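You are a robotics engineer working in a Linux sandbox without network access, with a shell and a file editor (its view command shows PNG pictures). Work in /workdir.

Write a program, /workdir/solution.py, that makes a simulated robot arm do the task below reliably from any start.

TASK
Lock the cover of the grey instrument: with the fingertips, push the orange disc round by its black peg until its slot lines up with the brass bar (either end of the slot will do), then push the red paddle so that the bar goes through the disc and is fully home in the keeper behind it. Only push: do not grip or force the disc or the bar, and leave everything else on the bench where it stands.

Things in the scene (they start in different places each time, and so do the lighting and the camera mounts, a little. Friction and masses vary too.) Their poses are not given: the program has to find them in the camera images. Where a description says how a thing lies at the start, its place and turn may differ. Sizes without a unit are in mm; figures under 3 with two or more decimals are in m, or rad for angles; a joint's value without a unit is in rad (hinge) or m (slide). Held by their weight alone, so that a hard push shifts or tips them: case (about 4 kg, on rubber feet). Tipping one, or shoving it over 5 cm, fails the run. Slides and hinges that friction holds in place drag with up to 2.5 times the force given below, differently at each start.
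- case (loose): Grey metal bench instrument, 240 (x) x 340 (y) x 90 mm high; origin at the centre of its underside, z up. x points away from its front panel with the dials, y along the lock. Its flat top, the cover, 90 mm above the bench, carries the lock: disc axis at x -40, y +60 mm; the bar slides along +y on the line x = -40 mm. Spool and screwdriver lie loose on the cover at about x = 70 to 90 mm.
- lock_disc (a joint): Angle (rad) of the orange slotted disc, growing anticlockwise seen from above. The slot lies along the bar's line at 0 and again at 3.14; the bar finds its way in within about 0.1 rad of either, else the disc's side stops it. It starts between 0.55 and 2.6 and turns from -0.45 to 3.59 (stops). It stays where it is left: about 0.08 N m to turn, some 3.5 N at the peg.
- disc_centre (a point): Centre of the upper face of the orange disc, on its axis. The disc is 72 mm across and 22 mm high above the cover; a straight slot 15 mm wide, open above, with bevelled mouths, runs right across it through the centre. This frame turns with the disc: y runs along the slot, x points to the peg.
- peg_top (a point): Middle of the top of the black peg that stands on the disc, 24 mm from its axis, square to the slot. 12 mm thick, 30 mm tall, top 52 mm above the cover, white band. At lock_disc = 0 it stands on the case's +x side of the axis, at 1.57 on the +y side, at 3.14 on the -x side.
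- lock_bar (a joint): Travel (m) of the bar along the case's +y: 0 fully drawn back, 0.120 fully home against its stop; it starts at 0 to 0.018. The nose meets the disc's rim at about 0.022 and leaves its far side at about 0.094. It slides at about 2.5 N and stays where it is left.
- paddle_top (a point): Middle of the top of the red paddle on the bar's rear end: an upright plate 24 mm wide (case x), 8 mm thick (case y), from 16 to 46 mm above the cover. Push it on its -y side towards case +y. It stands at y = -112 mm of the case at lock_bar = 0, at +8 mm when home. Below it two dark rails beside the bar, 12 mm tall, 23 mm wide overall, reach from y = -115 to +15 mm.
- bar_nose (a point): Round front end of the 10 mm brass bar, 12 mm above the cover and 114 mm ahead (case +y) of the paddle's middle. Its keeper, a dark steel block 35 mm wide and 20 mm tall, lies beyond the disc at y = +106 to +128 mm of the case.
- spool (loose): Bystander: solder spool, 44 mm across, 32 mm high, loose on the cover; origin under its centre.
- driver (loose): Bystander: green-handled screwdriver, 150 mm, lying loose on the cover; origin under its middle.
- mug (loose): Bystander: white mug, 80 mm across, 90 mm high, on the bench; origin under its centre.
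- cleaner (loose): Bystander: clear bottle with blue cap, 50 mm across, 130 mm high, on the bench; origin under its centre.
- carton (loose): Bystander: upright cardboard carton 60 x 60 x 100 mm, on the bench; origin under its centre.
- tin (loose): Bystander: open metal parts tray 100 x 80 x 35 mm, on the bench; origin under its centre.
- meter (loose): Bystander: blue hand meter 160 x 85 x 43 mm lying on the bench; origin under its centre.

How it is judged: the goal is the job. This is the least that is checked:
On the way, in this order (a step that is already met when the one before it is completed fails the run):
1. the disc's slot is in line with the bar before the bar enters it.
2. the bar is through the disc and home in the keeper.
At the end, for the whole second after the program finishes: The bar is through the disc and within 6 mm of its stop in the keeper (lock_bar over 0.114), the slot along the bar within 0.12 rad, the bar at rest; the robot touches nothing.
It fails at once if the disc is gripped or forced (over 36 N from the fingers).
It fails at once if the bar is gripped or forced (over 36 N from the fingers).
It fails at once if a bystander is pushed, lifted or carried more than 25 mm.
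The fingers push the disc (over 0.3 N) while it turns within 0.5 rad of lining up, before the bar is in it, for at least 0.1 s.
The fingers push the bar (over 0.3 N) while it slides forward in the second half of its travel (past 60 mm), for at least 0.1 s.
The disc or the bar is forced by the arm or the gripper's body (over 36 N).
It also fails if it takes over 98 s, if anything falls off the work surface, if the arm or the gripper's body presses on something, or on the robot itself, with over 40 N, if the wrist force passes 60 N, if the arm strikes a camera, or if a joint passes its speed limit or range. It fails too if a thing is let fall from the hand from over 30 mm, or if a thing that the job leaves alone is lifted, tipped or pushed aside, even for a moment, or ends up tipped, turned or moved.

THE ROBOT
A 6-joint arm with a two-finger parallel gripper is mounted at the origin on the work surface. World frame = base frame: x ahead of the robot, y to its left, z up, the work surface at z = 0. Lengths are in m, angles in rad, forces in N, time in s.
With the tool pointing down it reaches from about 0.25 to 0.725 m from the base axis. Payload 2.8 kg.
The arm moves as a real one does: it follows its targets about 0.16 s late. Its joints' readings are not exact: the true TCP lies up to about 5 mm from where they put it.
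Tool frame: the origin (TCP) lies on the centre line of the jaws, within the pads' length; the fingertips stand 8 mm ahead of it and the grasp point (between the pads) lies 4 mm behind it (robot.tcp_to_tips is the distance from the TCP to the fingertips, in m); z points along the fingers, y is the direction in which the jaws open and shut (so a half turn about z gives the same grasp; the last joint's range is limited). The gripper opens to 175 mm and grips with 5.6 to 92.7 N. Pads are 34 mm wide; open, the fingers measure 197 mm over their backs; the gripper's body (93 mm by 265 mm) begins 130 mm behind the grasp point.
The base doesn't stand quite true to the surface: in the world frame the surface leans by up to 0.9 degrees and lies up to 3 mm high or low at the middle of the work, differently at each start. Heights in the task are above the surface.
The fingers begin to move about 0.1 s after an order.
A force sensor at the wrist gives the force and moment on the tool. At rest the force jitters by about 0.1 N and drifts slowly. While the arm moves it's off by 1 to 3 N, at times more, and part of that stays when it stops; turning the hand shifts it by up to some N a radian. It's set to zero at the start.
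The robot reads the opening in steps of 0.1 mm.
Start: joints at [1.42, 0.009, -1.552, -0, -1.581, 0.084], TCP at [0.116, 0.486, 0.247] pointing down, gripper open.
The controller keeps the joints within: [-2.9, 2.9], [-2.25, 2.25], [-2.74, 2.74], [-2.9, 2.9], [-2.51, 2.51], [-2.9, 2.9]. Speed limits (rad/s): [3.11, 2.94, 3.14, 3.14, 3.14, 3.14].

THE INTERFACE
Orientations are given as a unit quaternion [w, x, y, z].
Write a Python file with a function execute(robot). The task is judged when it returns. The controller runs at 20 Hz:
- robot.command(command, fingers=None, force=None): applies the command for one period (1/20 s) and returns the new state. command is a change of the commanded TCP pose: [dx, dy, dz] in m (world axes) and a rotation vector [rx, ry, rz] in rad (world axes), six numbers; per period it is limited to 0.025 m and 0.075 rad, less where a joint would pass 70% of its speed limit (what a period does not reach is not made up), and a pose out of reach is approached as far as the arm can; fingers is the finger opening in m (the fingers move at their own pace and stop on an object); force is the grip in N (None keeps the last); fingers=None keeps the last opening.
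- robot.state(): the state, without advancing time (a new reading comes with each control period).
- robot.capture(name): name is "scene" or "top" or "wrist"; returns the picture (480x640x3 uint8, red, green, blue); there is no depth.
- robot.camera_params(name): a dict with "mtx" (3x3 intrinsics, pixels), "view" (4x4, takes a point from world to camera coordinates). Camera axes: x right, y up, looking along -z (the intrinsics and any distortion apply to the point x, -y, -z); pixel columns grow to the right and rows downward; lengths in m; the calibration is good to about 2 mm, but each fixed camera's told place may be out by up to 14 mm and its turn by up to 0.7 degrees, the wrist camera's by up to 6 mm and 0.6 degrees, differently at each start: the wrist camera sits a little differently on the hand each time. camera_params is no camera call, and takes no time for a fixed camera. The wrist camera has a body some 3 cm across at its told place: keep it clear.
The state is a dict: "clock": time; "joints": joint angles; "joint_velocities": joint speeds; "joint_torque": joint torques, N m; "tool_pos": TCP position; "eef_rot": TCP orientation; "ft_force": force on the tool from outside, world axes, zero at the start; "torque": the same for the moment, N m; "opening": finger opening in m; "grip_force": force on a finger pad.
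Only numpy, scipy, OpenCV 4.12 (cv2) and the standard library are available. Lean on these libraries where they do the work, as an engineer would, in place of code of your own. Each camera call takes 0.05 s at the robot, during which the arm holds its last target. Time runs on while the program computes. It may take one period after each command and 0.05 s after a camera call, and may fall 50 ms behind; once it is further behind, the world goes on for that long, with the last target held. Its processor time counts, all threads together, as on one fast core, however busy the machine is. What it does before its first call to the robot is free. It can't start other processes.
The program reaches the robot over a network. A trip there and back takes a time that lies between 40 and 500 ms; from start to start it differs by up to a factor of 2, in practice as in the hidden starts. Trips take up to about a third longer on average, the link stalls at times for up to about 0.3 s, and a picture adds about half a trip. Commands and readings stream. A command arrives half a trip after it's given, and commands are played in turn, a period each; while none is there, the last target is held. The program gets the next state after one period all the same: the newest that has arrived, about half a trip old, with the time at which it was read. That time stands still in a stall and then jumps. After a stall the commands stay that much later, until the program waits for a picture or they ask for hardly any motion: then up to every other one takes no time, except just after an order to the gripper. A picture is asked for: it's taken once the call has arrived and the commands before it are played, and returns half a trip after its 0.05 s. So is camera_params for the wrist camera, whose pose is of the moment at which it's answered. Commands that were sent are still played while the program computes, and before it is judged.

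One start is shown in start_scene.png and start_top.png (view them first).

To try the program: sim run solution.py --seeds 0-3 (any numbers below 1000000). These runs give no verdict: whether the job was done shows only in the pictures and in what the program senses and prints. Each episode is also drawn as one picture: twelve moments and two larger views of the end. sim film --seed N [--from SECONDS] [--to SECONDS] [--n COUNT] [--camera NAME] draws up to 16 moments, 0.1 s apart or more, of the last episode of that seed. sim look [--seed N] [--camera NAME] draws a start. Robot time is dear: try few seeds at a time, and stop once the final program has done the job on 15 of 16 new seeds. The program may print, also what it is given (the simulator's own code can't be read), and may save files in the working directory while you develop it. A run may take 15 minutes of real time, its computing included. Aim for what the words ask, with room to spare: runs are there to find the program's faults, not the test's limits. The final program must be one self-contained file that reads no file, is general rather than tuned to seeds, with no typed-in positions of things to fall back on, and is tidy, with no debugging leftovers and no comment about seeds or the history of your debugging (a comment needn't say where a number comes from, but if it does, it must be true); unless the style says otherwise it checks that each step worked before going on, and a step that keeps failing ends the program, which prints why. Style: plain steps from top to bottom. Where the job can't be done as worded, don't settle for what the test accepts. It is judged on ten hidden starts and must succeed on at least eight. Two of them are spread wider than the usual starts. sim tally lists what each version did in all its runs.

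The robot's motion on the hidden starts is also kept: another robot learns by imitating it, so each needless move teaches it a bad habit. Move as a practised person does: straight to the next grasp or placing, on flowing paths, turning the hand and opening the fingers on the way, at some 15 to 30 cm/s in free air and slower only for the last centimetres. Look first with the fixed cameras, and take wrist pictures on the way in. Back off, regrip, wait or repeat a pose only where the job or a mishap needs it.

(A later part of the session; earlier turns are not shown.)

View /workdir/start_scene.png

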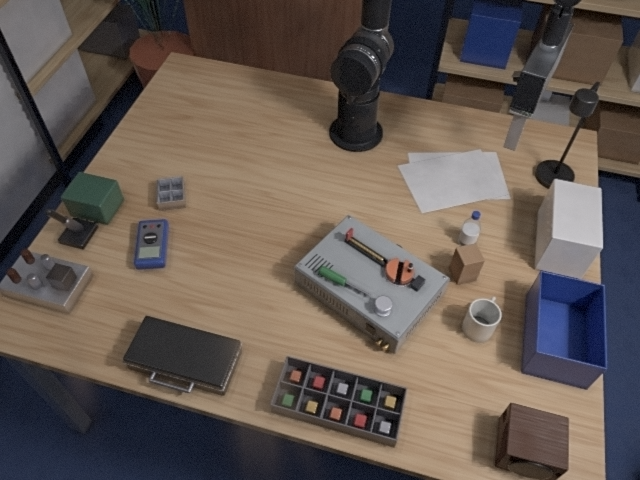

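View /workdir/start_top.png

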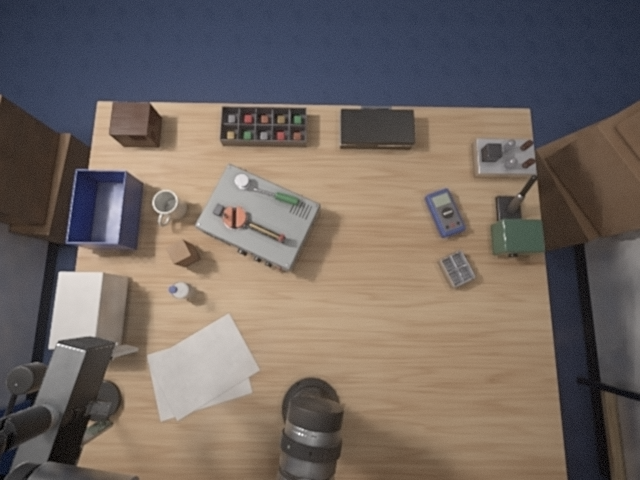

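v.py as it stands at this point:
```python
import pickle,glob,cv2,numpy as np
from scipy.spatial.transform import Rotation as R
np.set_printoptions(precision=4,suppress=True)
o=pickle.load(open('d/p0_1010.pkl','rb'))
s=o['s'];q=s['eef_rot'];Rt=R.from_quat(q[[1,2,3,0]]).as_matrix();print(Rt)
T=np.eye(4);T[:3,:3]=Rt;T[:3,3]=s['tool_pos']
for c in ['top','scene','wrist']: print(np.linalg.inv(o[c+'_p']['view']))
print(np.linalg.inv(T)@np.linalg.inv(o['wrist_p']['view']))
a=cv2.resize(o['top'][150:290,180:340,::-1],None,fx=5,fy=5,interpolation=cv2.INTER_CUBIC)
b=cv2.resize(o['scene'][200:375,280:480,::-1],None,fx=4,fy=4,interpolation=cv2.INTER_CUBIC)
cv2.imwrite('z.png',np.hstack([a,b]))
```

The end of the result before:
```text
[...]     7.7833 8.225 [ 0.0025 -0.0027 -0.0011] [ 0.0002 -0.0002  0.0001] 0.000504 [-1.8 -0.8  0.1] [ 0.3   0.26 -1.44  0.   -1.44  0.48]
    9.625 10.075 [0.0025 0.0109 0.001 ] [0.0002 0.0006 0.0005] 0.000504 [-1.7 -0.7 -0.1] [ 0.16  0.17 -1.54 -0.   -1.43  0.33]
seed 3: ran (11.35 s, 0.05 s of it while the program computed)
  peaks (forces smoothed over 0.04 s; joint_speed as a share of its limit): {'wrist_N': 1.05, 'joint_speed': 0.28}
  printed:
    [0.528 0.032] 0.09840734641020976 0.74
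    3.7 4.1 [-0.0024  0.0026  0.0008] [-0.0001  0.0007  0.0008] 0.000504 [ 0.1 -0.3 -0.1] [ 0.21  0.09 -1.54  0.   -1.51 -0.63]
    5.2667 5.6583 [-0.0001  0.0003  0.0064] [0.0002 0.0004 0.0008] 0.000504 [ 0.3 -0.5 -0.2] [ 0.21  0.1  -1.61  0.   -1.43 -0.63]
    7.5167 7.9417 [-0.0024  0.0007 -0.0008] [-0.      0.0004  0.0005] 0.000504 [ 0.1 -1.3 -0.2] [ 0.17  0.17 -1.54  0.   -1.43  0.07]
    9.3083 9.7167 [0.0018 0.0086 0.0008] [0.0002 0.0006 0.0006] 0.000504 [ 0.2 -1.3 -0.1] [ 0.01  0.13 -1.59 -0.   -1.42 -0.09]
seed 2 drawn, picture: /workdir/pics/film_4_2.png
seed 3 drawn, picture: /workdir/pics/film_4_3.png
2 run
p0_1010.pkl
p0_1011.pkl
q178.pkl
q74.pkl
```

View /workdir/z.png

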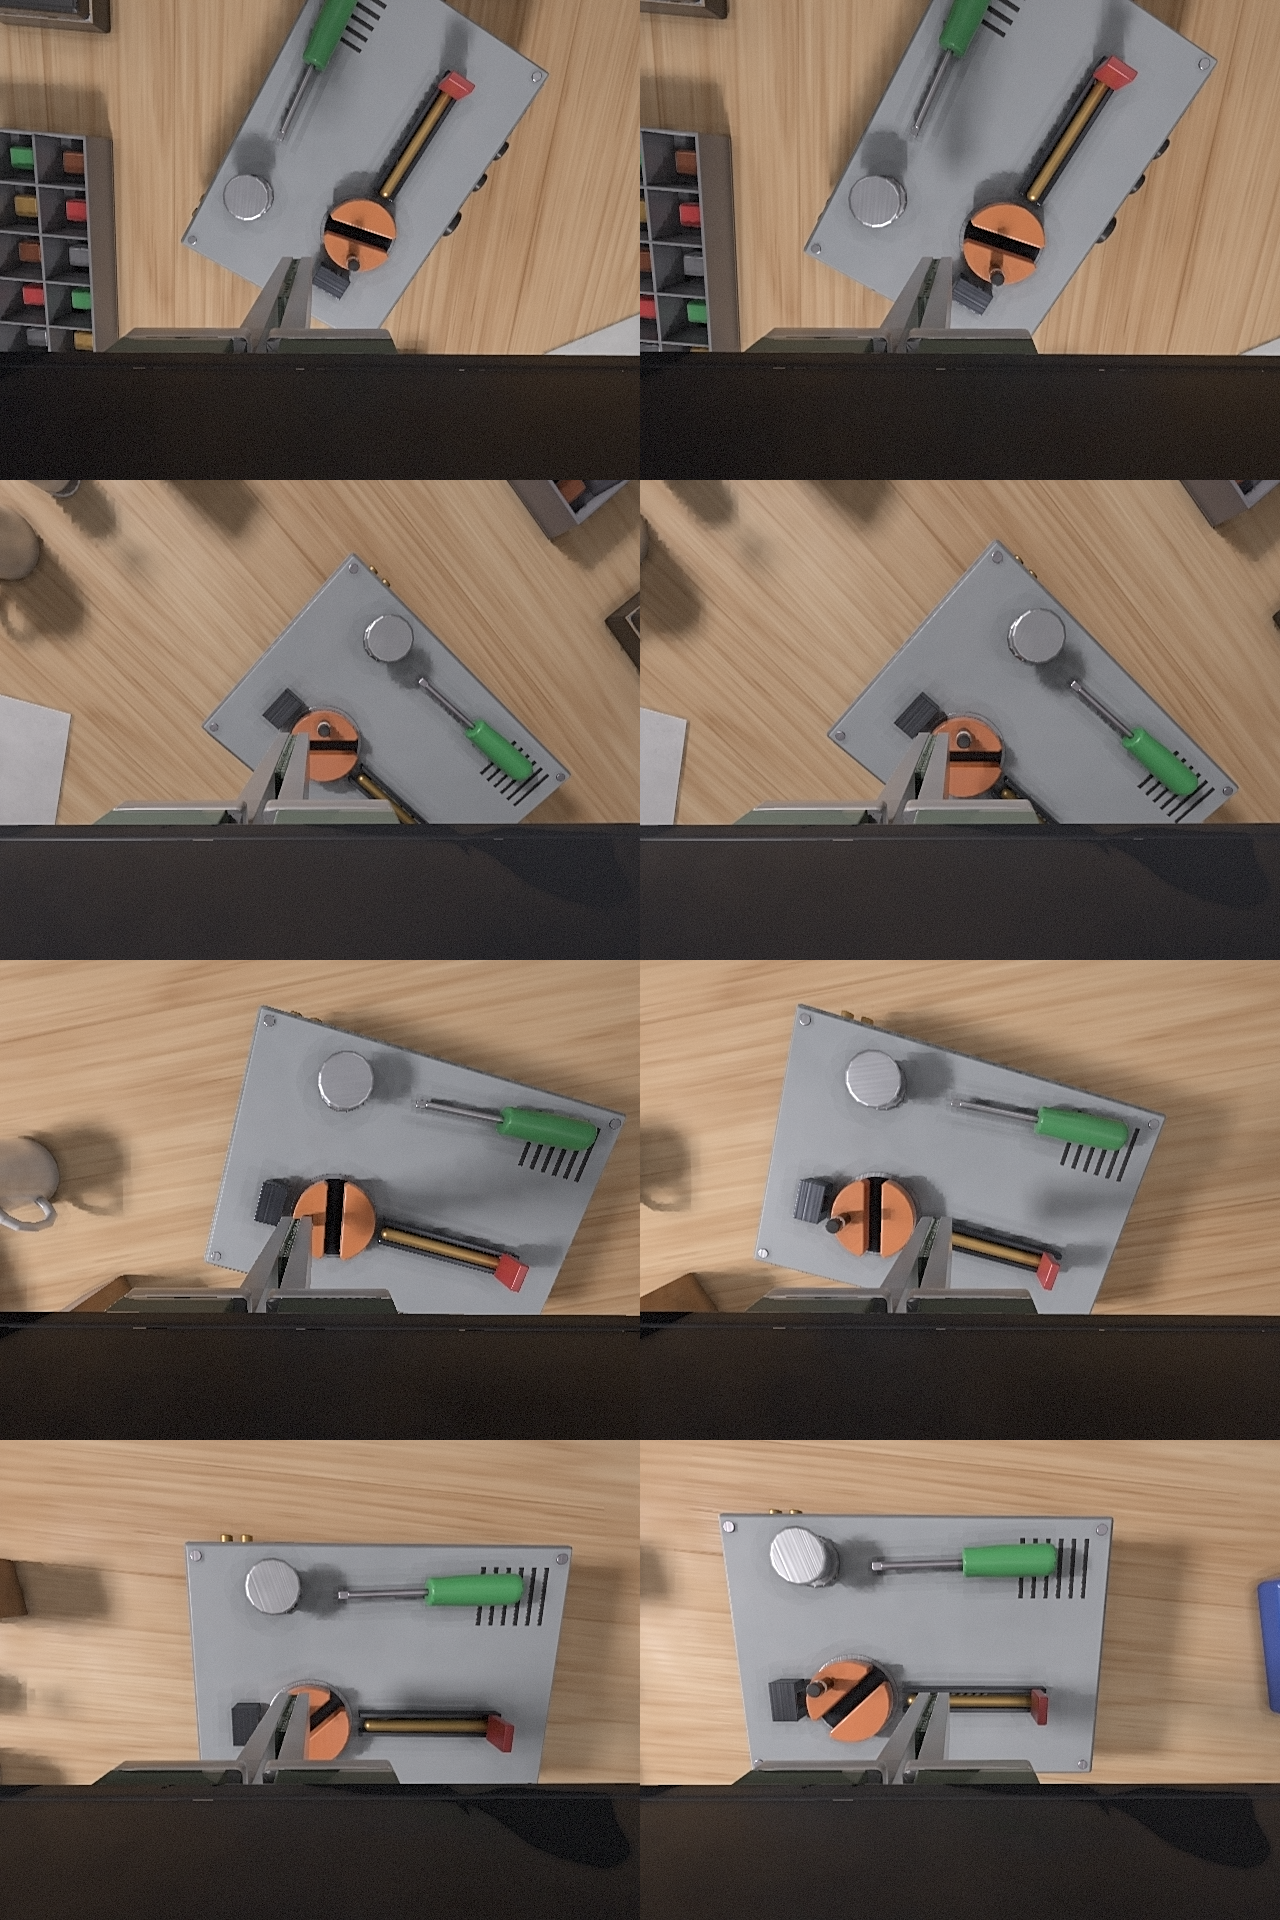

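```bash
cd /workdir; cat > v.py <<'E'
import pickle,glob,cv2,numpy as np
from scipy.spatial.transform import Rotation as R
np.set_printoptions(precision=4,suppress=True)
T=[]
def pose(s):
    q=s['eef_rot'];T=np.eye(4);T[:3,:3]=R.from_quat(q[[1,2,3,0]]).as_matrix();T[:3,3]=s['tool_pos'];return T
for f in sorted(glob.glob('d/q*')):
    o=pickle.load(open(f,'rb'))
    for im,s,w in o['pics']: print((np.linalg.inv(pose(s))@np.linalg.inv(w['view']))[:3,3])
    for k in (0,3):
        im,s,w=o['pics'][k]
        P=w['mtx']@np.diag([1.,-1,-1])@(o['wp']['view']@pose(o['s']))[:3]
        t=cv2.resize(im[235:355,230:380,::-1],None,fx=6,fy=6,interpolation=cv2.INTER_CUBIC)
        for y in (-0.011,0,0.011):
          for z in (0.008,-0.03,-0.06):
            p=P@[0.017,y,z,1];p=p[:2]/p[2]; cv2.circle(t,tuple(((p-[230,235]+.5)*6).astype(int)),3,(0,0,255),-1)
        T.append(t)
cv2.imwrite('z.png',np.vstack([np.hstack(T[:2]),np.hstack(T[2:])]))
o=pickle.load(open('d/p0_1010.pkl','rb'));o2=pickle.load(open('d/p0_1011.pkl','rb'))
cv2.imwrite('z2.png',np.vstack([cv2.resize(x['wrist'][220:360,:,::-1],None,fx=3,fy=3,interpolation=cv2.INTER_CUBIC) for x in (o,o2)]))
E
python v.py
```

View /workdir/z.png

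View /workdir/z2.png

View /workdir/pics/film_4_3.png

```text
[ 0.0725  0.021  -0.2346]
[ 0.0722  0.0212 -0.2347]
[ 0.0719  0.0206 -0.2353]
[ 0.0721  0.0212 -0.235 ]
[ 0.0722  0.0215 -0.2347]
[ 0.0722  0.0212 -0.2347]
[ 0.0723  0.0212 -0.2349]
[ 0.0722  0.0212 -0.2349]
```

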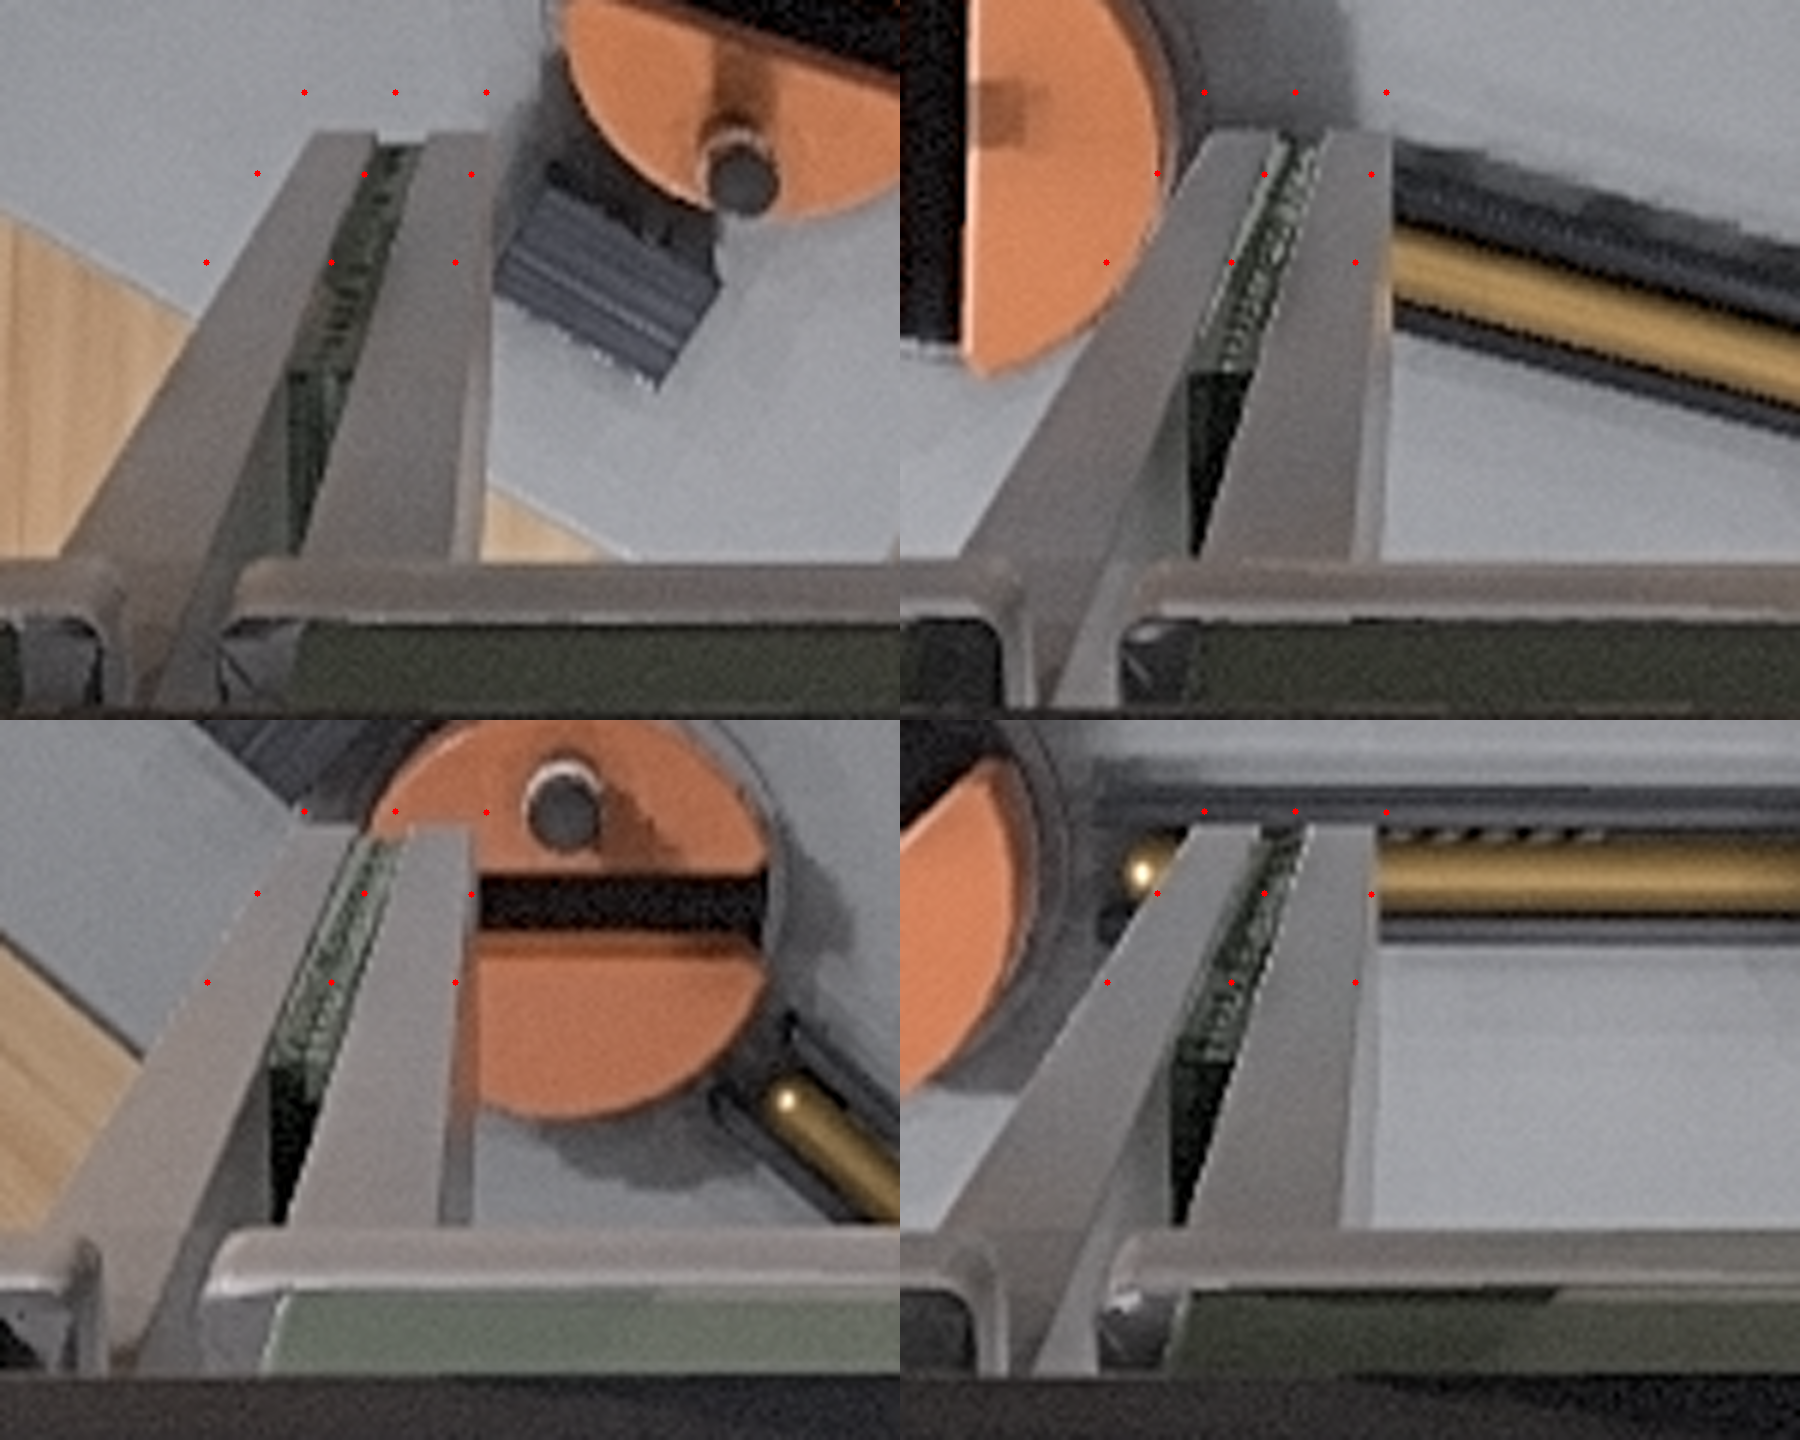

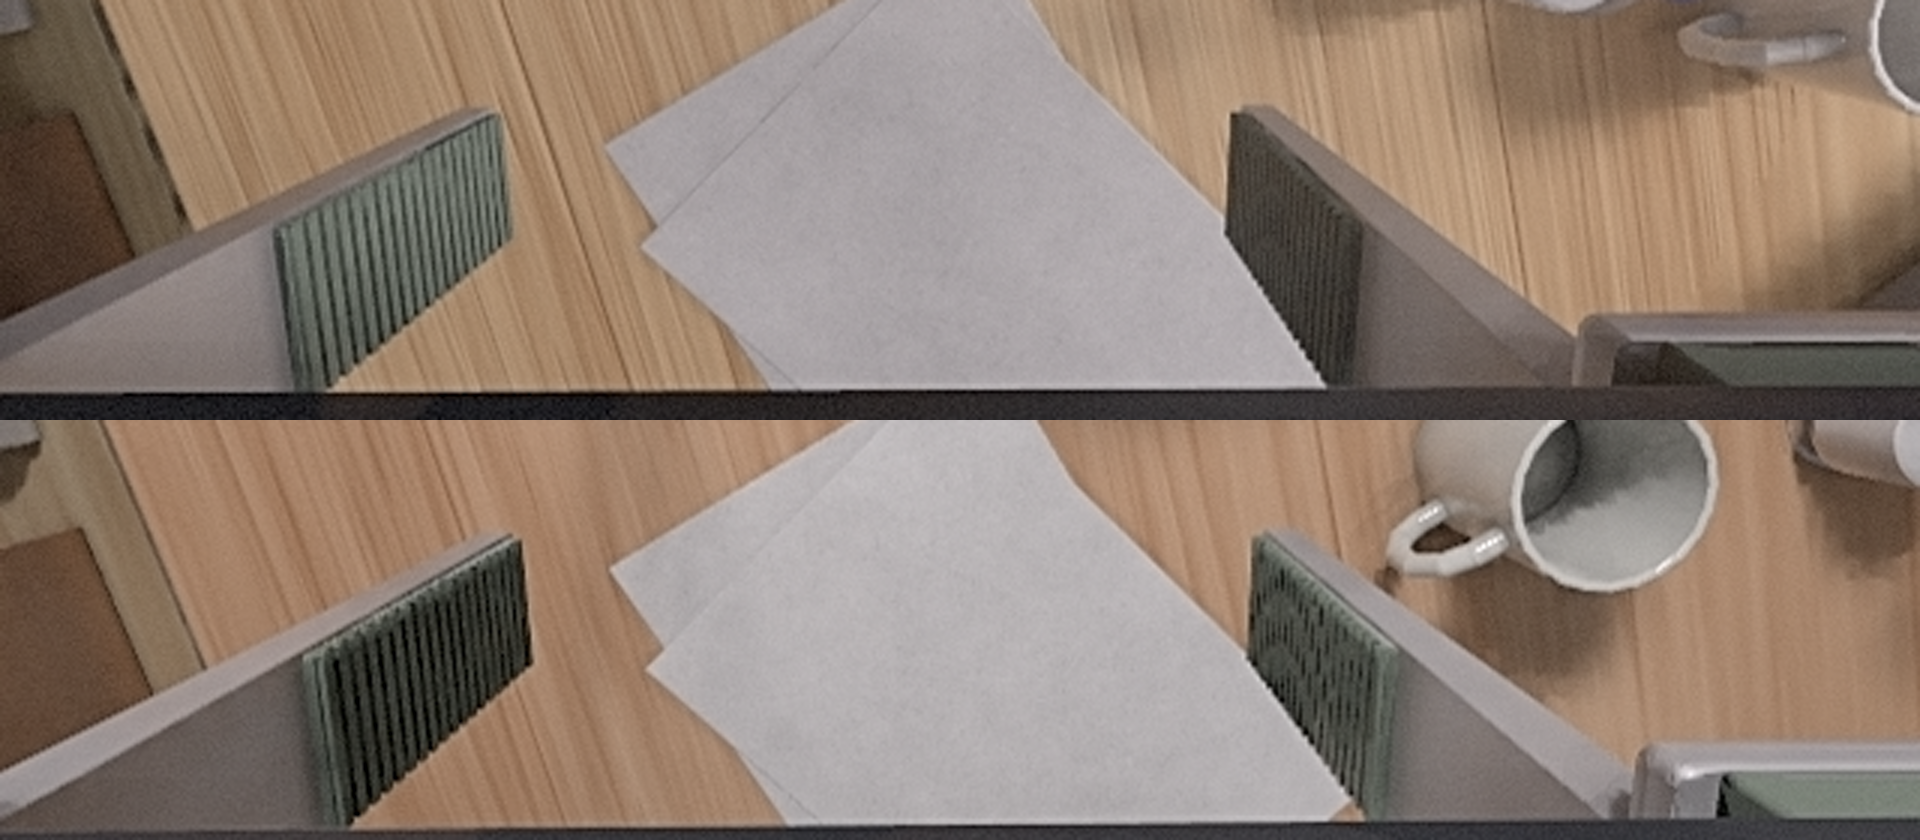

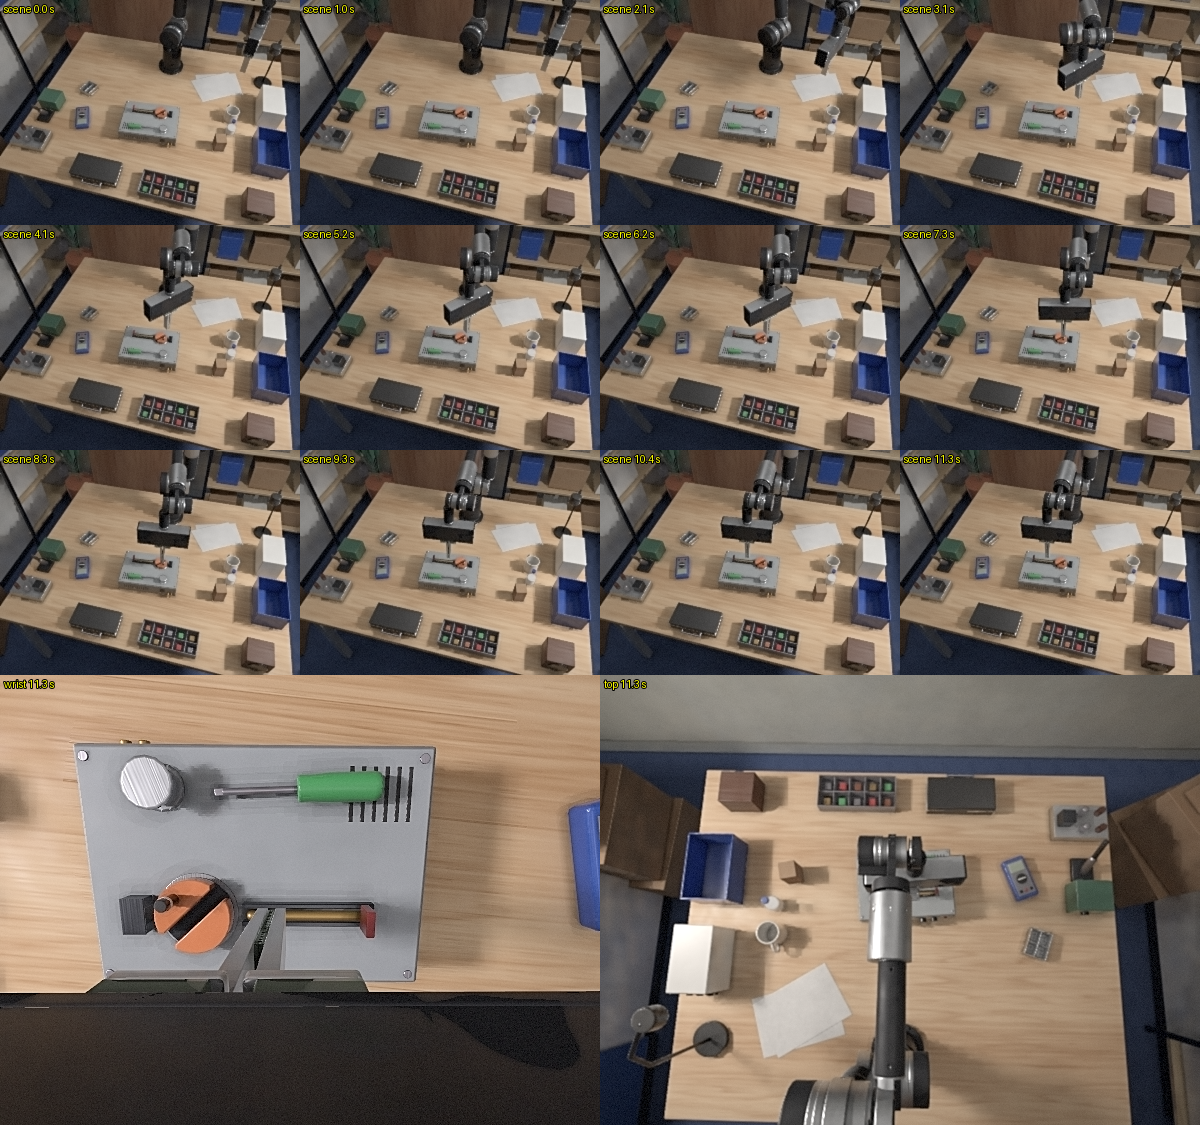

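```bash
cd /workdir; for s in $(seq 2 17); do sim look --seed $s --camera wrist; done | tail -1; cat > v.py <<'E'
import pickle,glob,cv2,numpy as np
from scipy.spatial.transform import Rotation as R
np.set_printoptions(precision=4,suppress=True,linewidth=200)
def pose(s):
    q=s['eef_rot'];T=np.eye(4);T[:3,:3]=R.from_quat(q[[1,2,3,0]]).as_matrix();T[:3,3]=s['tool_pos'];return T
o=pickle.load(open('d/p0_1010.pkl','rb'))
P=o['wrist_p']['mtx']@np.diag([1.,-1,-1])@(o['wrist_p']['view']@pose(o['s']))[:3]
rows=[];ims=[cv2.imread(f'pics/look_{i}.png') for i in range(19,35)]
for im in ims:
    t=[]
    for y in (-0.0874,0.0874):
        X,Z=np.meshgrid(np.arange(0.03,-0.03,-0.0003),np.arange(0.028,-0.06,-0.0004),indexing='ij')
        p=np.stack([X,X*0+y,Z,X*0+1],-1)@P.T; uv=(p[...,:2]/p[...,2:]).astype(np.float32)
        a=cv2.remap(im,uv,None,cv2.INTER_CUBIC)
        cv2.rectangle(a,(50,43),(300,157),(0,0,255),1); t.append(a)
    rows.append(np.hstack(t))
cv2.imwrite('z.png',np.vstack([np.hstack(rows[i:i+4]) for i in range(0,16,4)]))
o=pickle.load(open('d/q74.pkl','rb'))
for c,s in o['log'][55:110]: print(round(s['clock'],3),c[2].round(4),s['tool_pos'][2].round(4),s['ft_force'].round(1),s['opening'])
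print([round(s['opening'],3) for c,s in o['log'][:60:3]])
E
python v.py
```

View /workdir/z.png

```text
picture: /workdir/pics/look_34.png
3.35 0.2101 0.2131 [ 0.3 -1.8 -0.9] 0.000504
3.4 0.21 0.2127 [ 0.1 -1.3 -0.5] 0.000504
3.45 0.21 0.2123 [-0.2 -0.7 -0.3] 0.000504
3.5 0.21 0.2118 [ 0.3 -1.2 -0. ] 0.000504
3.55 0.21 0.2114 [ 0.1  0.1 -0. ] 0.000504
3.6 0.21 0.2111 [ 0.2 -0.7  0.1] 0.000504
3.65 0.21 0.2109 [ 0.8 -1.1 -0.1] 0.000504
3.7 0.21 0.2108 [ 0.7 -0.7 -0.3] 0.000504
4.367 0.2099 0.2106 [ 0.1 -0.4 -0.1] 0.000504
4.417 0.2094 0.2106 [ 0.1 -0.4 -0.1] 0.000504
4.458 0.208 0.2106 [-0.  -0.4 -0.1] 0.000504
4.508 0.2059 0.2106 [ 0.1 -0.4 -0. ] 0.000504
4.558 0.2028 0.2106 [ 0.  -0.3 -0.2] 0.000504
4.617 0.199 0.2106 [ 0.  -0.4 -0.2] 0.000504
4.667 0.1946 0.2106 [ 0.1 -0.4 -0.1] 0.000504
4.717 0.19 0.2106 [-0.1 -0.2 -0.2] 0.000504
4.767 0.1854 0.2105 [-0.4 -0.4 -0.3] 0.000504
4.817 0.181 0.2102 [ 0.2 -0.1  0.7] 0.000504
4.867 0.1772 0.2086 [0.3 0.3 0.6] 0.000504
4.917 0.1741 0.2057 [ 0.2 -0.   0. ] 0.000504
4.958 0.172 0.2026 [ 0.1 -0.3  0.1] 0.000504
5.017 0.1706 0.1974 [ 0.8 -0.4 -0.4] 0.000504
5.067 0.1701 0.1927 [ 1.2 -1.1 -0. ] 0.000504
5.108 0.17 0.1888 [ 0.6 -1.5 -0.6] 0.000504
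5.167 0.17 0.1836 [ 0.5 -0.8 -0.6] 0.000504
5.217 0.17 0.1796 [ 0.1 -1.4 -0.6] 0.000504
5.267 0.17 0.1764 [ 0.8 -0.8 -1.2] 0.000504
5.933 0.17 0.1707 [ 0.4 -0.4 -0.1] 0.000504
5.975 0.17 0.1706 [ 0.5 -0.5 -0.2] 0.000504
6.025 0.17 0.1706 [ 0.3 -0.6 -0.1] 0.000504
6.083 0.1699 0.1707 [ 0.3 -0.5 -0.2] 0.000504
6.133 0.1698 0.1706 [ 0.4 -0.5 -0.1] 0.000504
6.183 0.1697 0.1706 [ 0.4 -0.5 -0.1] 0.000504
6.233 0.1696 0.1706 [ 0.3 -0.5 -0.1] 0.000504
6.283 0.1694 0.1706 [ 0.4 -0.5 -0.2] 0.000504
6.333 0.1692 0.1706 [ 0.1 -0.3 -0.3] 0.000504
6.383 0.169 0.1705 [ 0.4 -0.2 -0.1] 0.000504
6.433 0.1687 0.1701 [ 0.4 -0.5 -0.2] 0.000504
6.483 0.1684 0.1696 [ 0.2 -0.5  0.4] 0.000504
6.533 0.1681 0.169 [-0.7 -0.4 -0.5] 0.000504
6.583 0.1678 0.1687 [-0.2 -0.1  0.2] 0.000504
6.633 0.1675 0.1687 [0.8 0.4 0.2] 0.000504
6.683 0.1672 0.1685 [-0.1  0.4 -0.1] 0.000504
6.733 0.1669 0.1683 [ 0.5 -0.1  0. ] 0.000504
6.783 0.1666 0.1682 [ 1.1 -0.2 -0.6] 0.000504
6.825 0.1663 0.1679 [-0.  -0.6 -0.7] 0.000504
6.875 0.166 0.1676 [-0.2 -0.7 -0.7] 0.000504
6.925 0.1658 0.1673 [ 0.6 -0.7  0. ] 0.000504
6.983 0.1656 0.1669 [ 0.6 -0.3 -0.6] 0.000504
7.033 0.1654 0.1666 [ 0.7 -1.6 -0.5] 0.000504
7.075 0.1653 0.1663 [ 0.7 -1.4  0.1] 0.000504
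7.125 0.1652 0.166 [ 1.2 -0.9 -1.4] 0.000504
7.175 0.1651 0.1657 [-0.3 -1.4 -0.7] 0.000504
7.233 0.165 0.1653 [ 1.  -1.5 -0.5] 0.000504
7.275 0.165 0.1651 [ 0.3 -1.2 -0.6] 0.000504
[0.175, 0.175, 0.173, 0.141, 0.104, 0.068, 0.028, 0.002, 0.001, 0.001, 0.001, 0.001, 0.001, 0.001, 0.001, 0.001, 0.001, 0.001, 0.001, 0.001]
```

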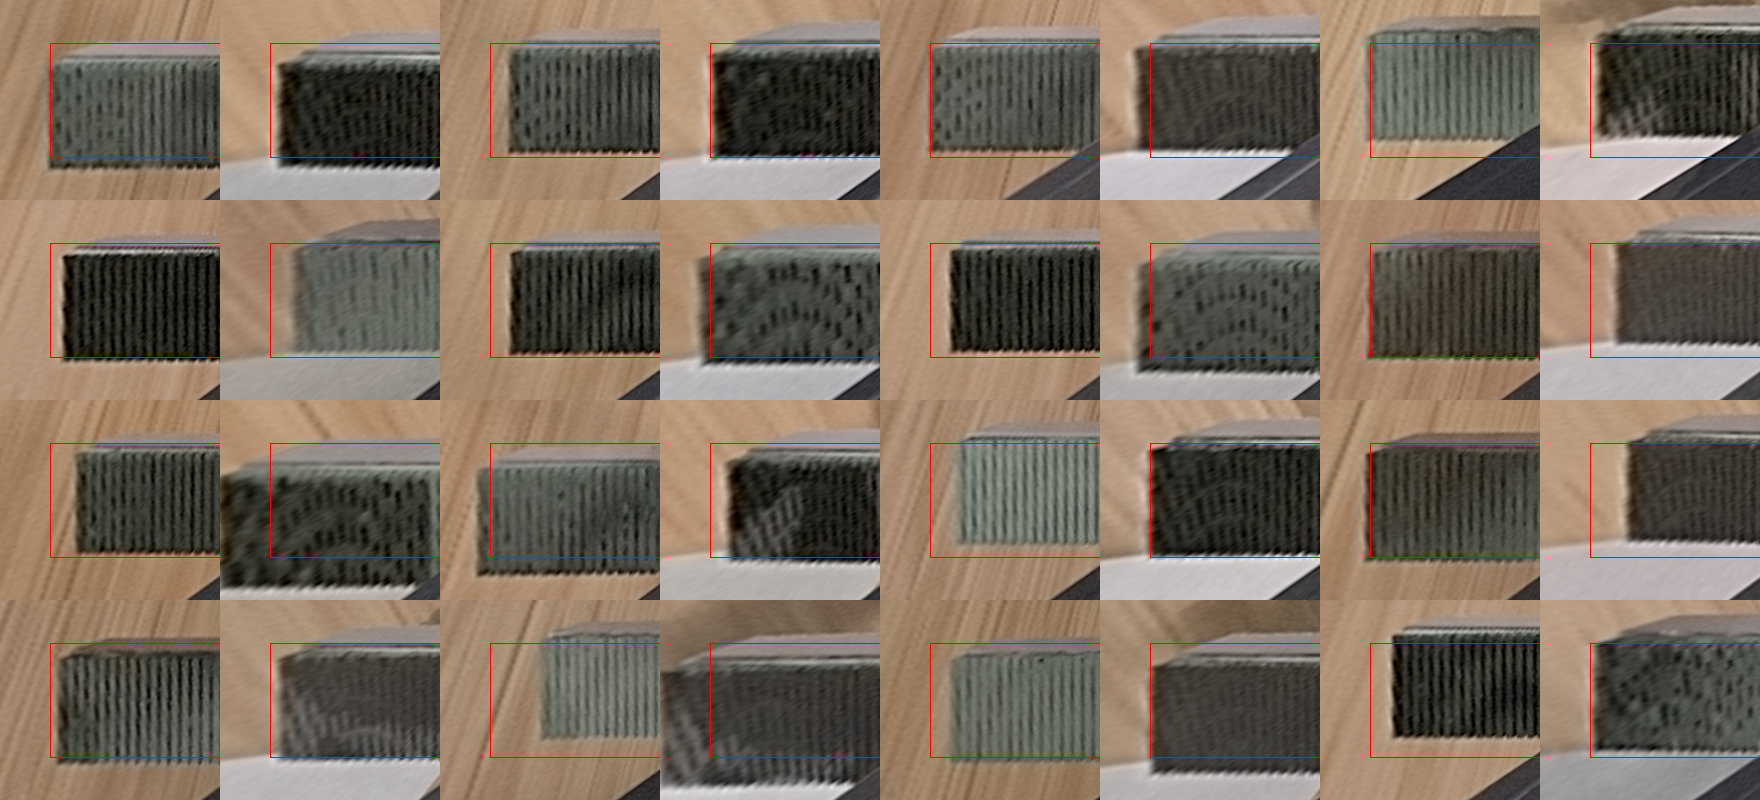

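```bash
cd /workdir; cat > solution.py <<'E'
"""Lock the instrument's cover: push the disc round by its peg, then push the bar home.

Both pushes are made with the flat back of the shut fingers, the hand pointing down.
The lock frame is the case's frame moved to where the disc's axis meets the cover.
A hand pose is [x, y, z, heading] of the TCP in the world; heading is that of the tool's x axis.
"""
from collections import namedtuple

import cv2
import numpy as np
from scipy.optimize import least_squares
from scipy.spatial.transform import Rotation

# The lock (m, lock frame).
COVER_HEIGHT = 0.090
COVER_X, COVER_Y = (-0.080, 0.160), (-0.230, 0.110)
DISC_RADIUS, DISC_TOP, SLOT_HALF = 0.036, 0.022, 0.0075
PEG_ARM, PEG_RADIUS = 0.024, 0.006
PADDLE_Y, PADDLE_HALF, PADDLE_TOP = -0.172, 0.004, 0.046
BAR_STROKE = 0.120

# The hand (m, tool frame).
TIP_AHEAD, PAD_HALF_WIDTH, FINGER_THICKNESS = 0.008, 0.017, 0.011

# Heights of the fingertips above the cover, and the gap left on coming down beside a part (m).
LOOK_HEIGHT, CLEAR_HEIGHT, PEG_HEIGHT, PADDLE_HEIGHT = 0.100, 0.068, 0.034, 0.028
GAP = 0.010

# Motion.
PERIOD = 0.05
FREE, NEAR, PUSH, GENTLE, CREEP = 0.27, 0.12, 0.08, 0.03, 0.005  # m/s
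TURN_RATE = 1.3  # rad/s
SMOOTHING = np.hanning(11) / np.hanning(11).sum()
FORCE_LIMIT = 22.0  # N

# What counts as done.
LINED_UP = 0.04  # rad
HOME = 0.002  # m short of the stop
TRIES = 4


class Failure(Exception):
    """A step that did not work; the message says why."""


# ---------------------------------------------------------------- geometry

def transform(position, rotation=Rotation.identity()):
    matrix = np.eye(4)
    matrix[:3, :3], matrix[:3, 3] = rotation.as_matrix(), position
    return matrix


def upright(position, angle):
    return transform(position, Rotation.from_rotvec([0, 0, angle]))


def apply(matrix, points):
    return np.asarray(points) @ matrix[:3, :3].T + matrix[:3, 3]


def heading(frame):
    return np.arctan2(frame[1, 0], frame[0, 0])


def wrap(angle, period=2 * np.pi):
    return (angle + period / 2) % period - period / 2


def grid(xs, ys, z):
    x, y = np.meshgrid(xs, ys, indexing="ij")
    return np.stack([x, y, np.full_like(x, z)], -1)


def turned(points, angles):
    """The points turned about z by each of the angles: one row per angle."""
    turns = Rotation.from_rotvec(np.outer(angles, [0, 0, 1])).as_matrix()
    return points.reshape(-1, 3) @ turns.transpose(0, 2, 1)


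def tool_frame(state):
    return transform(state["tool_pos"], Rotation.from_quat(np.roll(state["eef_rot"], -1)))


# ---------------------------------------------------------------- vision

def projection(params):
    return params["mtx"] @ np.diag([1.0, -1.0, -1.0]) @ params["view"][:3]


def project(camera, points):
    pixels = apply(camera, points)
    return pixels[..., :2] / pixels[..., 2:]


def sample(image, camera, points):
    """The image's values at a 2-D array of points; NaN where they are out of sight."""
    pixels = project(camera, points).astype(np.float32)
    return cv2.remap(image, pixels, None, cv2.INTER_LINEAR, borderValue=(np.nan,) * 3)


def orange(colours):
    red, green = colours[..., 0], colours[..., 1]
    return np.nan_to_num(np.clip(((red - green) / (red + 10) - 0.22) / 0.1, 0, 1), nan=0.3)


def grey(colours):
    red, blue = colours[..., 0], colours[..., 2]
    return np.nan_to_num(np.clip((0.25 - abs(red - blue) / (red + 10)) / 0.1, 0, 1), nan=0.5)


def find_disc(image, camera, xs, ys):
    """The place on the grid xs, ys that looks most like an orange disc on grey, and its score."""
    points = grid(xs, ys, COVER_HEIGHT + DISC_TOP)
    colours = sample(image, camera, points)
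    steps = np.arange(-22, 23) * (xs[1] - xs[0])
    radius = np.linalg.norm(grid(steps, steps, 0), axis=-1)
    disc, ring = radius < DISC_RADIUS, abs(radius - 1.5 * DISC_RADIUS) < 0.011
    score = (cv2.filter2D(orange(colours), -1, disc / disc.sum())
             * cv2.filter2D(grey(colours), -1, ring / ring.sum()))
    best = np.unravel_index(score.argmax(), score.shape)
    return points[best] - [0, 0, DISC_TOP], score[best]


def find_heading(image, camera, origin):
    """The case's heading: the one that puts the cover on grey and the bar on something else."""
    angles = np.arange(-np.pi, np.pi, 0.02)
    cover = grid(np.linspace(*COVER_X, 14)[1:-1], np.linspace(*COVER_Y, 19)[1:-1], 0)
    bar = grid(np.linspace(-0.008, 0.008, 5), np.linspace(-0.15, -0.05, 11), 0.014)
    on_cover, on_bar = (grey(sample(image, camera, origin + turned(part, angles))).mean(1)
                        for part in (cover, bar))
    return angles[np.argmax(on_cover - on_bar)]


def find_slot(image, camera):
    """The disc's angle, roughly, from 0 to pi: its darkest diameter. camera: lock frame."""
    angles = np.arange(0, np.pi, 0.02)
    slot = grid(np.linspace(-0.005, 0.005, 5), np.linspace(-0.028, 0.028, 15), DISC_TOP)
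    red = sample(image, camera, turned(slot, angles))[..., 0]
    return angles[np.argmin(np.nan_to_num(red, nan=np.nanmean(red)).mean(1))]


# An outline on a model: going along its normals, the image `shade` drops by at least `contrast`.
Edge = namedtuple("Edge", "points normals shade contrast")


def straight_edge(start, end, normal, shade, contrast, count=25):
    return Edge(np.linspace(start, end, count), np.tile(normal, (count, 1)), shade, contrast)


def trace(edge, camera, reach):
    """How far along its normal each point of the edge is seen; NaN where it isn't."""
    step, half = 0.0002, 10
    offsets = np.arange(-reach - half * step, reach + half * step, step)
    profiles = sample(edge.shade, camera, edge.points[:, None] + offsets[:, None] * edge.normals[:, None])
    kernel = -np.sin(np.linspace(-np.pi, np.pi, 2 * half + 1))
    drop = np.lib.stride_tricks.sliding_window_view(profiles, len(kernel), 1) @ kernel / kernel.clip(0).sum()
    drop = np.nan_to_num(drop)
    rows, best = np.arange(len(drop)), drop[:, 1:-1].argmax(1) + 1
    peak = drop[rows, best]
    lower_neighbour = np.minimum(drop[rows, best - 1], drop[rows, best + 1])
    return np.where((peak > edge.contrast) & (lower_neighbour > 0), offsets[best + half], np.nan)


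def fit_frame(edges, camera, frame, spread):
    """Move a model's frame until its edges lie on the image's.

    spread: how far the frame may be out, along and about its axes.
    Returns the frame and, for each edge, the number of its points that agree with the image.
    """
    def moved(change):
        return frame @ transform(change[:3], Rotation.from_rotvec(change[3:]))

    points = np.vstack([edge.points for edge in edges])
    normals = np.vstack([edge.normals for edge in edges])
    change = np.zeros(6)
    for reach, scatter in ((0.014, 2.0), (0.006, 0.7), (0.003, 0.4)):
        view = camera @ moved(change)
        offsets = np.concatenate([trace(edge, view, reach) for edge in edges])
        seen = project(view, points + offsets[:, None] * normals)
        along = np.vstack([np.gradient(project(view, edge.points), axis=0) for edge in edges])
        across = along[:, ::-1] * [1, -1] / np.linalg.norm(along, axis=1, keepdims=True)

        def misses(change):
            return ((project(camera @ moved(change), points) - seen) * across).sum(1)

        change = least_squares(lambda c: np.r_[np.nan_to_num(misses(c)), c / spread], change,
                               x_scale=spread, loss="soft_l1", f_scale=scatter, ftol=1e-4).x
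    ends = np.cumsum([len(edge.points) for edge in edges])[:-1]
    return moved(change), [int(part.sum()) for part in np.split(abs(misses(change)) < 1.2, ends)]


def calibrate_on_pads(image, camera, opening):
    """Correct the wrist camera (tool frame) so that the open pads lie where they are seen."""
    dark = -image[..., 0]
    edges = []
    for side in (-1, 1):
        y = side * opening / 2
        edges += [straight_edge([-0.009, y, TIP_AHEAD], [0.007, y, TIP_AHEAD], [0, -side, 0], dark, 12),
                  straight_edge([-PAD_HALF_WIDTH, y, 0], [-PAD_HALF_WIDTH, y, -0.022], [-1, 0, 0], dark, 12)]
    shift, agreeing = fit_frame(edges, camera, np.eye(4), np.array([0.005] * 3 + [0.002] * 3))
    if min(agreeing[0], agreeing[2], agreeing[1] + agreeing[3]) < 10:
        raise Failure("the wrist camera does not show the finger pads clearly")
    return camera @ shift


def hide_gripper(image, camera):
    """Blank out the shut fingers and the gripper's body. camera: tool frame."""
    corners = project(camera, [[x, y, z] for x in (-0.019, 0.019) for y in (-0.0135, 0.0135)
                               for z in (TIP_AHEAD, -0.11)])
    cv2.fillConvexPoly(image, cv2.convexHull(corners.round().astype(np.int32)), (np.nan,) * 3)
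    image[int(project(camera, [0.019, 0, -0.11])[1]):] = np.nan


def eye_position(camera):
    return -np.linalg.solve(camera[:, :3], camera[:, 3])


def fit_lock(image, camera, lock):
    """Refine the lock frame on the outlines of the cover and the disc."""
    red, blue = image[..., 0], image[..., 2]
    greyness, orangeness = (blue - red) / (blue + red + 20), red - blue
    eye = eye_position(camera @ lock)

    # Only where a side faces away from the camera is the outline that of the top face.
    angles = np.arctan2(-eye[1], -eye[0]) + np.linspace(-1.9, 1.9, 70)
    outward = turned(np.array([1.0, 0, 0]), angles)[:, 0]
    edges = [Edge(DISC_RADIUS * outward + [0, 0, DISC_TOP], outward, orangeness, 25)]
    (x0, x1), (y0, y1) = COVER_X, COVER_Y
    corners = np.array([[x0, y0, 0], [x1, y0, 0], [x1, y1, 0], [x0, y1, 0]])
    for start, end in zip(corners, np.roll(corners, -1, 0)):
        along = (end - start) / np.linalg.norm(end - start)
        normal = np.cross(along, [0, 0, 1])
        if normal @ (eye - start) < 0:
            edges.append(straight_edge(start + 0.015 * along, end - 0.015 * along, normal, greyness, 0.06, 40))

    lock, agreeing = fit_frame(edges, camera, lock, np.array([0.02, 0.02, 0.008, 0.01, 0.01, 0.1]))
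    if agreeing[0] < 10 or sum(agreeing[1:]) < 20:
        raise Failure("the wrist camera does not show the disc and the cover's edges clearly")
    return lock


def measure_disc(image, camera, expected):
    """The disc's angle from the two sides of its dark slot. camera: lock frame."""
    angle = expected + wrap(find_slot(image, camera) - expected, np.pi)
    for reach in (0.011, 0.009):
        view = camera @ upright([0, 0, DISC_TOP], angle)
        slopes = []
        for side in (-1, 1):
            edge = straight_edge([side * SLOT_HALF / 2, -0.027, 0], [side * SLOT_HALF / 2, 0.027, 0],
                                 [-side, 0, 0], image[..., 0], 20, 55)
            x, y = -side * trace(edge, view, reach), edge.points[:, 1]
            dx, dy = np.subtract.outer(x, x), np.subtract.outer(y, y)
            pairs = np.isfinite(dx) & (dy > 0.012)
            slopes.extend(dx[pairs] / dy[pairs])
        if len(slopes) < 40:
            raise Failure("the wrist camera does not show the disc's slot clearly")
        angle -= np.arctan(np.median(slopes))
    return angle


def measure_bar(image, camera):
    """The bar's travel from the red paddle's top, or None if that is out of sight. camera: lock frame."""
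    redness = image[..., 0] - 3 * image[..., 1] + 2 * image[..., 2]
    ys = PADDLE_Y + np.arange(-0.01, BAR_STROKE + 0.01, 0.001)
    strip = np.nan_to_num(sample(redness, camera, grid(np.linspace(-0.008, 0.008, 5), ys, PADDLE_TOP)))
    y = ys[np.convolve(strip.mean(0), np.hanning(11), "same").argmax()]
    side = np.sign(y - eye_position(camera)[1])
    edge = straight_edge([-0.008, y + side * PADDLE_HALF, PADDLE_TOP], [0.008, y + side * PADDLE_HALF, PADDLE_TOP],
                         [0, side, 0], redness, 25)
    offsets = trace(edge, camera, 0.014)
    if np.isfinite(offsets).sum() < 8:
        return None
    return y + side * np.nanmedian(offsets) - PADDLE_Y


# ---------------------------------------------------------------- the hand

class Hand:
    """Moves the downward-pointing hand along smooth paths and takes its camera's pictures."""

    def __init__(self, robot):
        self.robot = robot
        image = robot.capture("wrist").astype(np.float32)
        params = robot.camera_params("wrist")
        state = robot.state()
        tool = tool_frame(state)
        self.camera = calibrate_on_pads(image, projection(params) @ tool, state["opening"])
        self.pose = np.r_[tool[:3, 3], heading(tool)]

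    def move(self, legs, stop=None):
        """Flow through the (pose, speed) legs with the fingers shut.

        Returns False if cut short, by too much force or by stop(state).
        """
        poses = np.array([self.pose] + [pose for pose, _ in legs])
        steps = np.diff(poses, axis=0)
        durations = np.maximum(np.linalg.norm(steps[:, :3], axis=1) / [speed for _, speed in legs],
                               abs(steps[:, 3]) / TURN_RATE)
        times = np.r_[0, np.cumsum(durations)]
        ticks = np.arange(2 - len(SMOOTHING), times[-1] / PERIOD + len(SMOOTHING) - 1) * PERIOD
        path = np.column_stack([np.convolve(np.interp(ticks, times, axis), SMOOTHING, "valid") for axis in poses.T])
        for pose in path:
            dx, dy, dz, turn = pose - self.pose
            state = self.robot.command([dx, dy, dz, 0, 0, turn], fingers=0.0, force=20.0)
            self.pose = pose
            if np.linalg.norm(state["ft_force"]) > FORCE_LIMIT or (stop and stop(state)):
                return False
        return True

    def look(self):
        """Let the arm catch up and take a picture. Returns it and its camera (world frame)."""
        for _ in range(3):
            self.robot.command(np.zeros(6))
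        image = self.robot.capture("wrist").astype(np.float32)
        tool = tool_frame(self.robot.state())
        self.pose = np.r_[tool[:3, 3], self.pose[3] + wrap(heading(tool) - self.pose[3])]
        hide_gripper(image, self.camera)
        return image, self.camera @ np.linalg.inv(tool)


def hand_pose(lock, x, y, height, turn=0.0):
    """Fingertips at x, y, height of the lock frame turned by `turn`, their backs facing its y."""
    position = apply(lock @ upright([0, 0, 0], turn), [x, y, height + TIP_AHEAD])
    return np.r_[position, heading(lock) + turn]
E
cat > t1.py <<'E'
import pickle,glob,time
from solution import *
np.set_printoptions(precision=4,suppress=True,linewidth=200)
o=pickle.load(open('d/p0_1010.pkl','rb'))
cam=projection(o['wrist_p'])@tool_frame(o['s'])
import solution
ff=solution.fit_frame
def spy(*a):
    r=ff(*a); print('   fit',r[0][:3,3]*1000,Rotation.from_matrix(r[0][:3,:3]).as_rotvec(),r[1]); spy.l.append(r[0][:3,3]); return r
spy.l=[]
solution.fit_frame=spy
cams={}
for i in range(19,35):
    im=cv2.imread(f'pics/look_{i}.png')[...,::-1].astype(np.float32)
    cams[i-17]=calibrate_on_pads(im,cam,0.1749)
print(np.mean(spy.l,0),np.std(spy.l,0))
for f,sd in (('d/q178.pkl',2),('d/q74.pkl',3)):
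    o=pickle.load(open(f,'rb')); ctr,yaw,th=o['c']; print(ctr,yaw,th)
    for im,s,w in o['pics']:
        t=time.time()
        im=im.astype(np.float32); hide_gripper(im,cams[sd]); c=cams[sd]@np.linalg.inv(tool_frame(s))
        r=np.arange(-0.09,0.09,0.003)
        org,sc=find_disc(im,c,ctr[0]+r,ctr[1]+r)
        lock=fit_lock(im,c,upright(org,yaw))
        print(org,sc,measure_disc(im,c@lock,th),measure_bar(im,c@lock),time.time()-t)
E
python t1.py
```

```text
   fit [-3.4262  0.6492 -1.0762] [-0.0006  0.      0.0035] [25, 25, 25, 25]
   fit [ 0.8476 -1.0318 -5.1494] [ 0.0005 -0.     -0.0042] [25, 25, 25, 25]
   fit [ 1.9244 -0.7679  2.1504] [ 0.0004  0.     -0.0082] [25, 25, 25, 25]
   fit [ 5.263   0.7872 -0.1379] [-0.0003 -0.0001  0.0017] [25, 25, 25, 25]
   fit [ 0.0102  0.7496 -6.643 ] [ 0.0006 -0.     -0.0042] [25, 25, 25, 25]
   fit [-0.114  -1.9499 -3.7574] [ 0.0004  0.     -0.0051] [25, 25, 25, 25]
   fit [-0.7381 -2.2319 -3.3029] [-0.0005 -0.      0.0051] [25, 25, 25, 25]
   fit [ 1.3246  1.9649 -3.7221] [ 0.0002 -0.0001 -0.0006] [25, 25, 25, 25]
   fit [-2.431  -5.0499  0.5458] [ 0.0005  0.     -0.0057] [25, 25, 25, 25]
   fit [-3.8704  2.1034  0.3161] [-0.0007  0.0001  0.0017] [25, 25, 25, 25]
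   fit [ 2.5082 -1.8649 -6.7621] [ 0.0005 -0.     -0.003 ] [25, 25, 25, 25]
   fit [ 1.0582  2.9166 -4.5965] [-0.0004  0.0001  0.0007] [25, 25, 25, 25]
   fit [-1.3922  0.1947 -3.4818] [ 0.0002 -0.0001 -0.0008] [25, 24, 25, 25]
   fit [ 0.915  -6.6683 -6.7665] [ 0.0003 -0.0002 -0.001 ] [25, 24, 25, 25]
   fit [-2.8077 -1.4185 -5.1887] [ 0.     -0.     -0.0001] [25, 25, 25, 25]
   fit [ 4.2084 -1.2533 -6.2248] [-0.0005  0.      0.0064] [25, 25, 25, 25]
[ 0.0002 -0.0008 -0.0034] [0.0025 0.0024 0.0028]
[0.582 0.107] -0.46159265358979074 1.78
   fit [562.3831 106.1027  78.1136] [-0.0142 -0.0099 -0.4474] [33, 21, 32, 13, 29]
[0.564 0.104 0.09 ] 0.6944551 1.77688947219233 0.009600000000000108 0.09842753410339355
   fit [562.4784 106.4613  78.0902] [-0.0174 -0.0134 -0.4471] [20, 15, 30, 13, 17]
[0.564 0.104 0.09 ] 0.69647837 1.775498505245717 0.009200000000000097 0.10298562049865723
   fit [561.3762 104.6549  82.6789] [ 0.0105  0.0038 -0.4408] [36, 28, 38, 40, 0]
[0.564 0.104 0.09 ] 0.53736436 1.77619497381493 0.010200000000000126 0.10495591163635254
   fit [562.0739 106.413   77.8806] [-0.0161  0.0122 -0.4455] [18, 28, 33, 40, 8]
[0.564 0.101 0.09 ] 0.6677899 1.7855085437592688 0.009000000000000091 0.10530543327331543
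[0.528 0.032] 0.09840734641020976 0.74
   fit [520.5002  38.9136  80.5015] [0.0094 0.0141 0.0892] [29, 3, 37, 40, 0]
[0.525 0.041 0.09 ] 0.5290929 0.7332616613240147 None 0.11027073860168457
   fit [520.7847  38.7524  80.4926] [0.0164 0.0105 0.0907] [17, 0, 40, 40, 0]
[0.525 0.041 0.09 ] 0.4935992 0.7350052063810798 None 0.10904765129089355
   fit [521.3457  40.3072  77.0128] [ 0.0108 -0.0082  0.0867] [17, 34, 39, 34, 0]
[0.525 0.041 0.09 ] 0.39057577 0.719363835448238 0.004800000000000082 0.11034631729125977
   fit [519.7948  44.9919  75.8111] [-0.0213 -0.0099  0.0872] [31, 37, 34, 39, 0]
[0.525 0.038 0.09 ] 0.6037762 0.7439002101050456 0.0024000000000000965 0.09753012657165527
```

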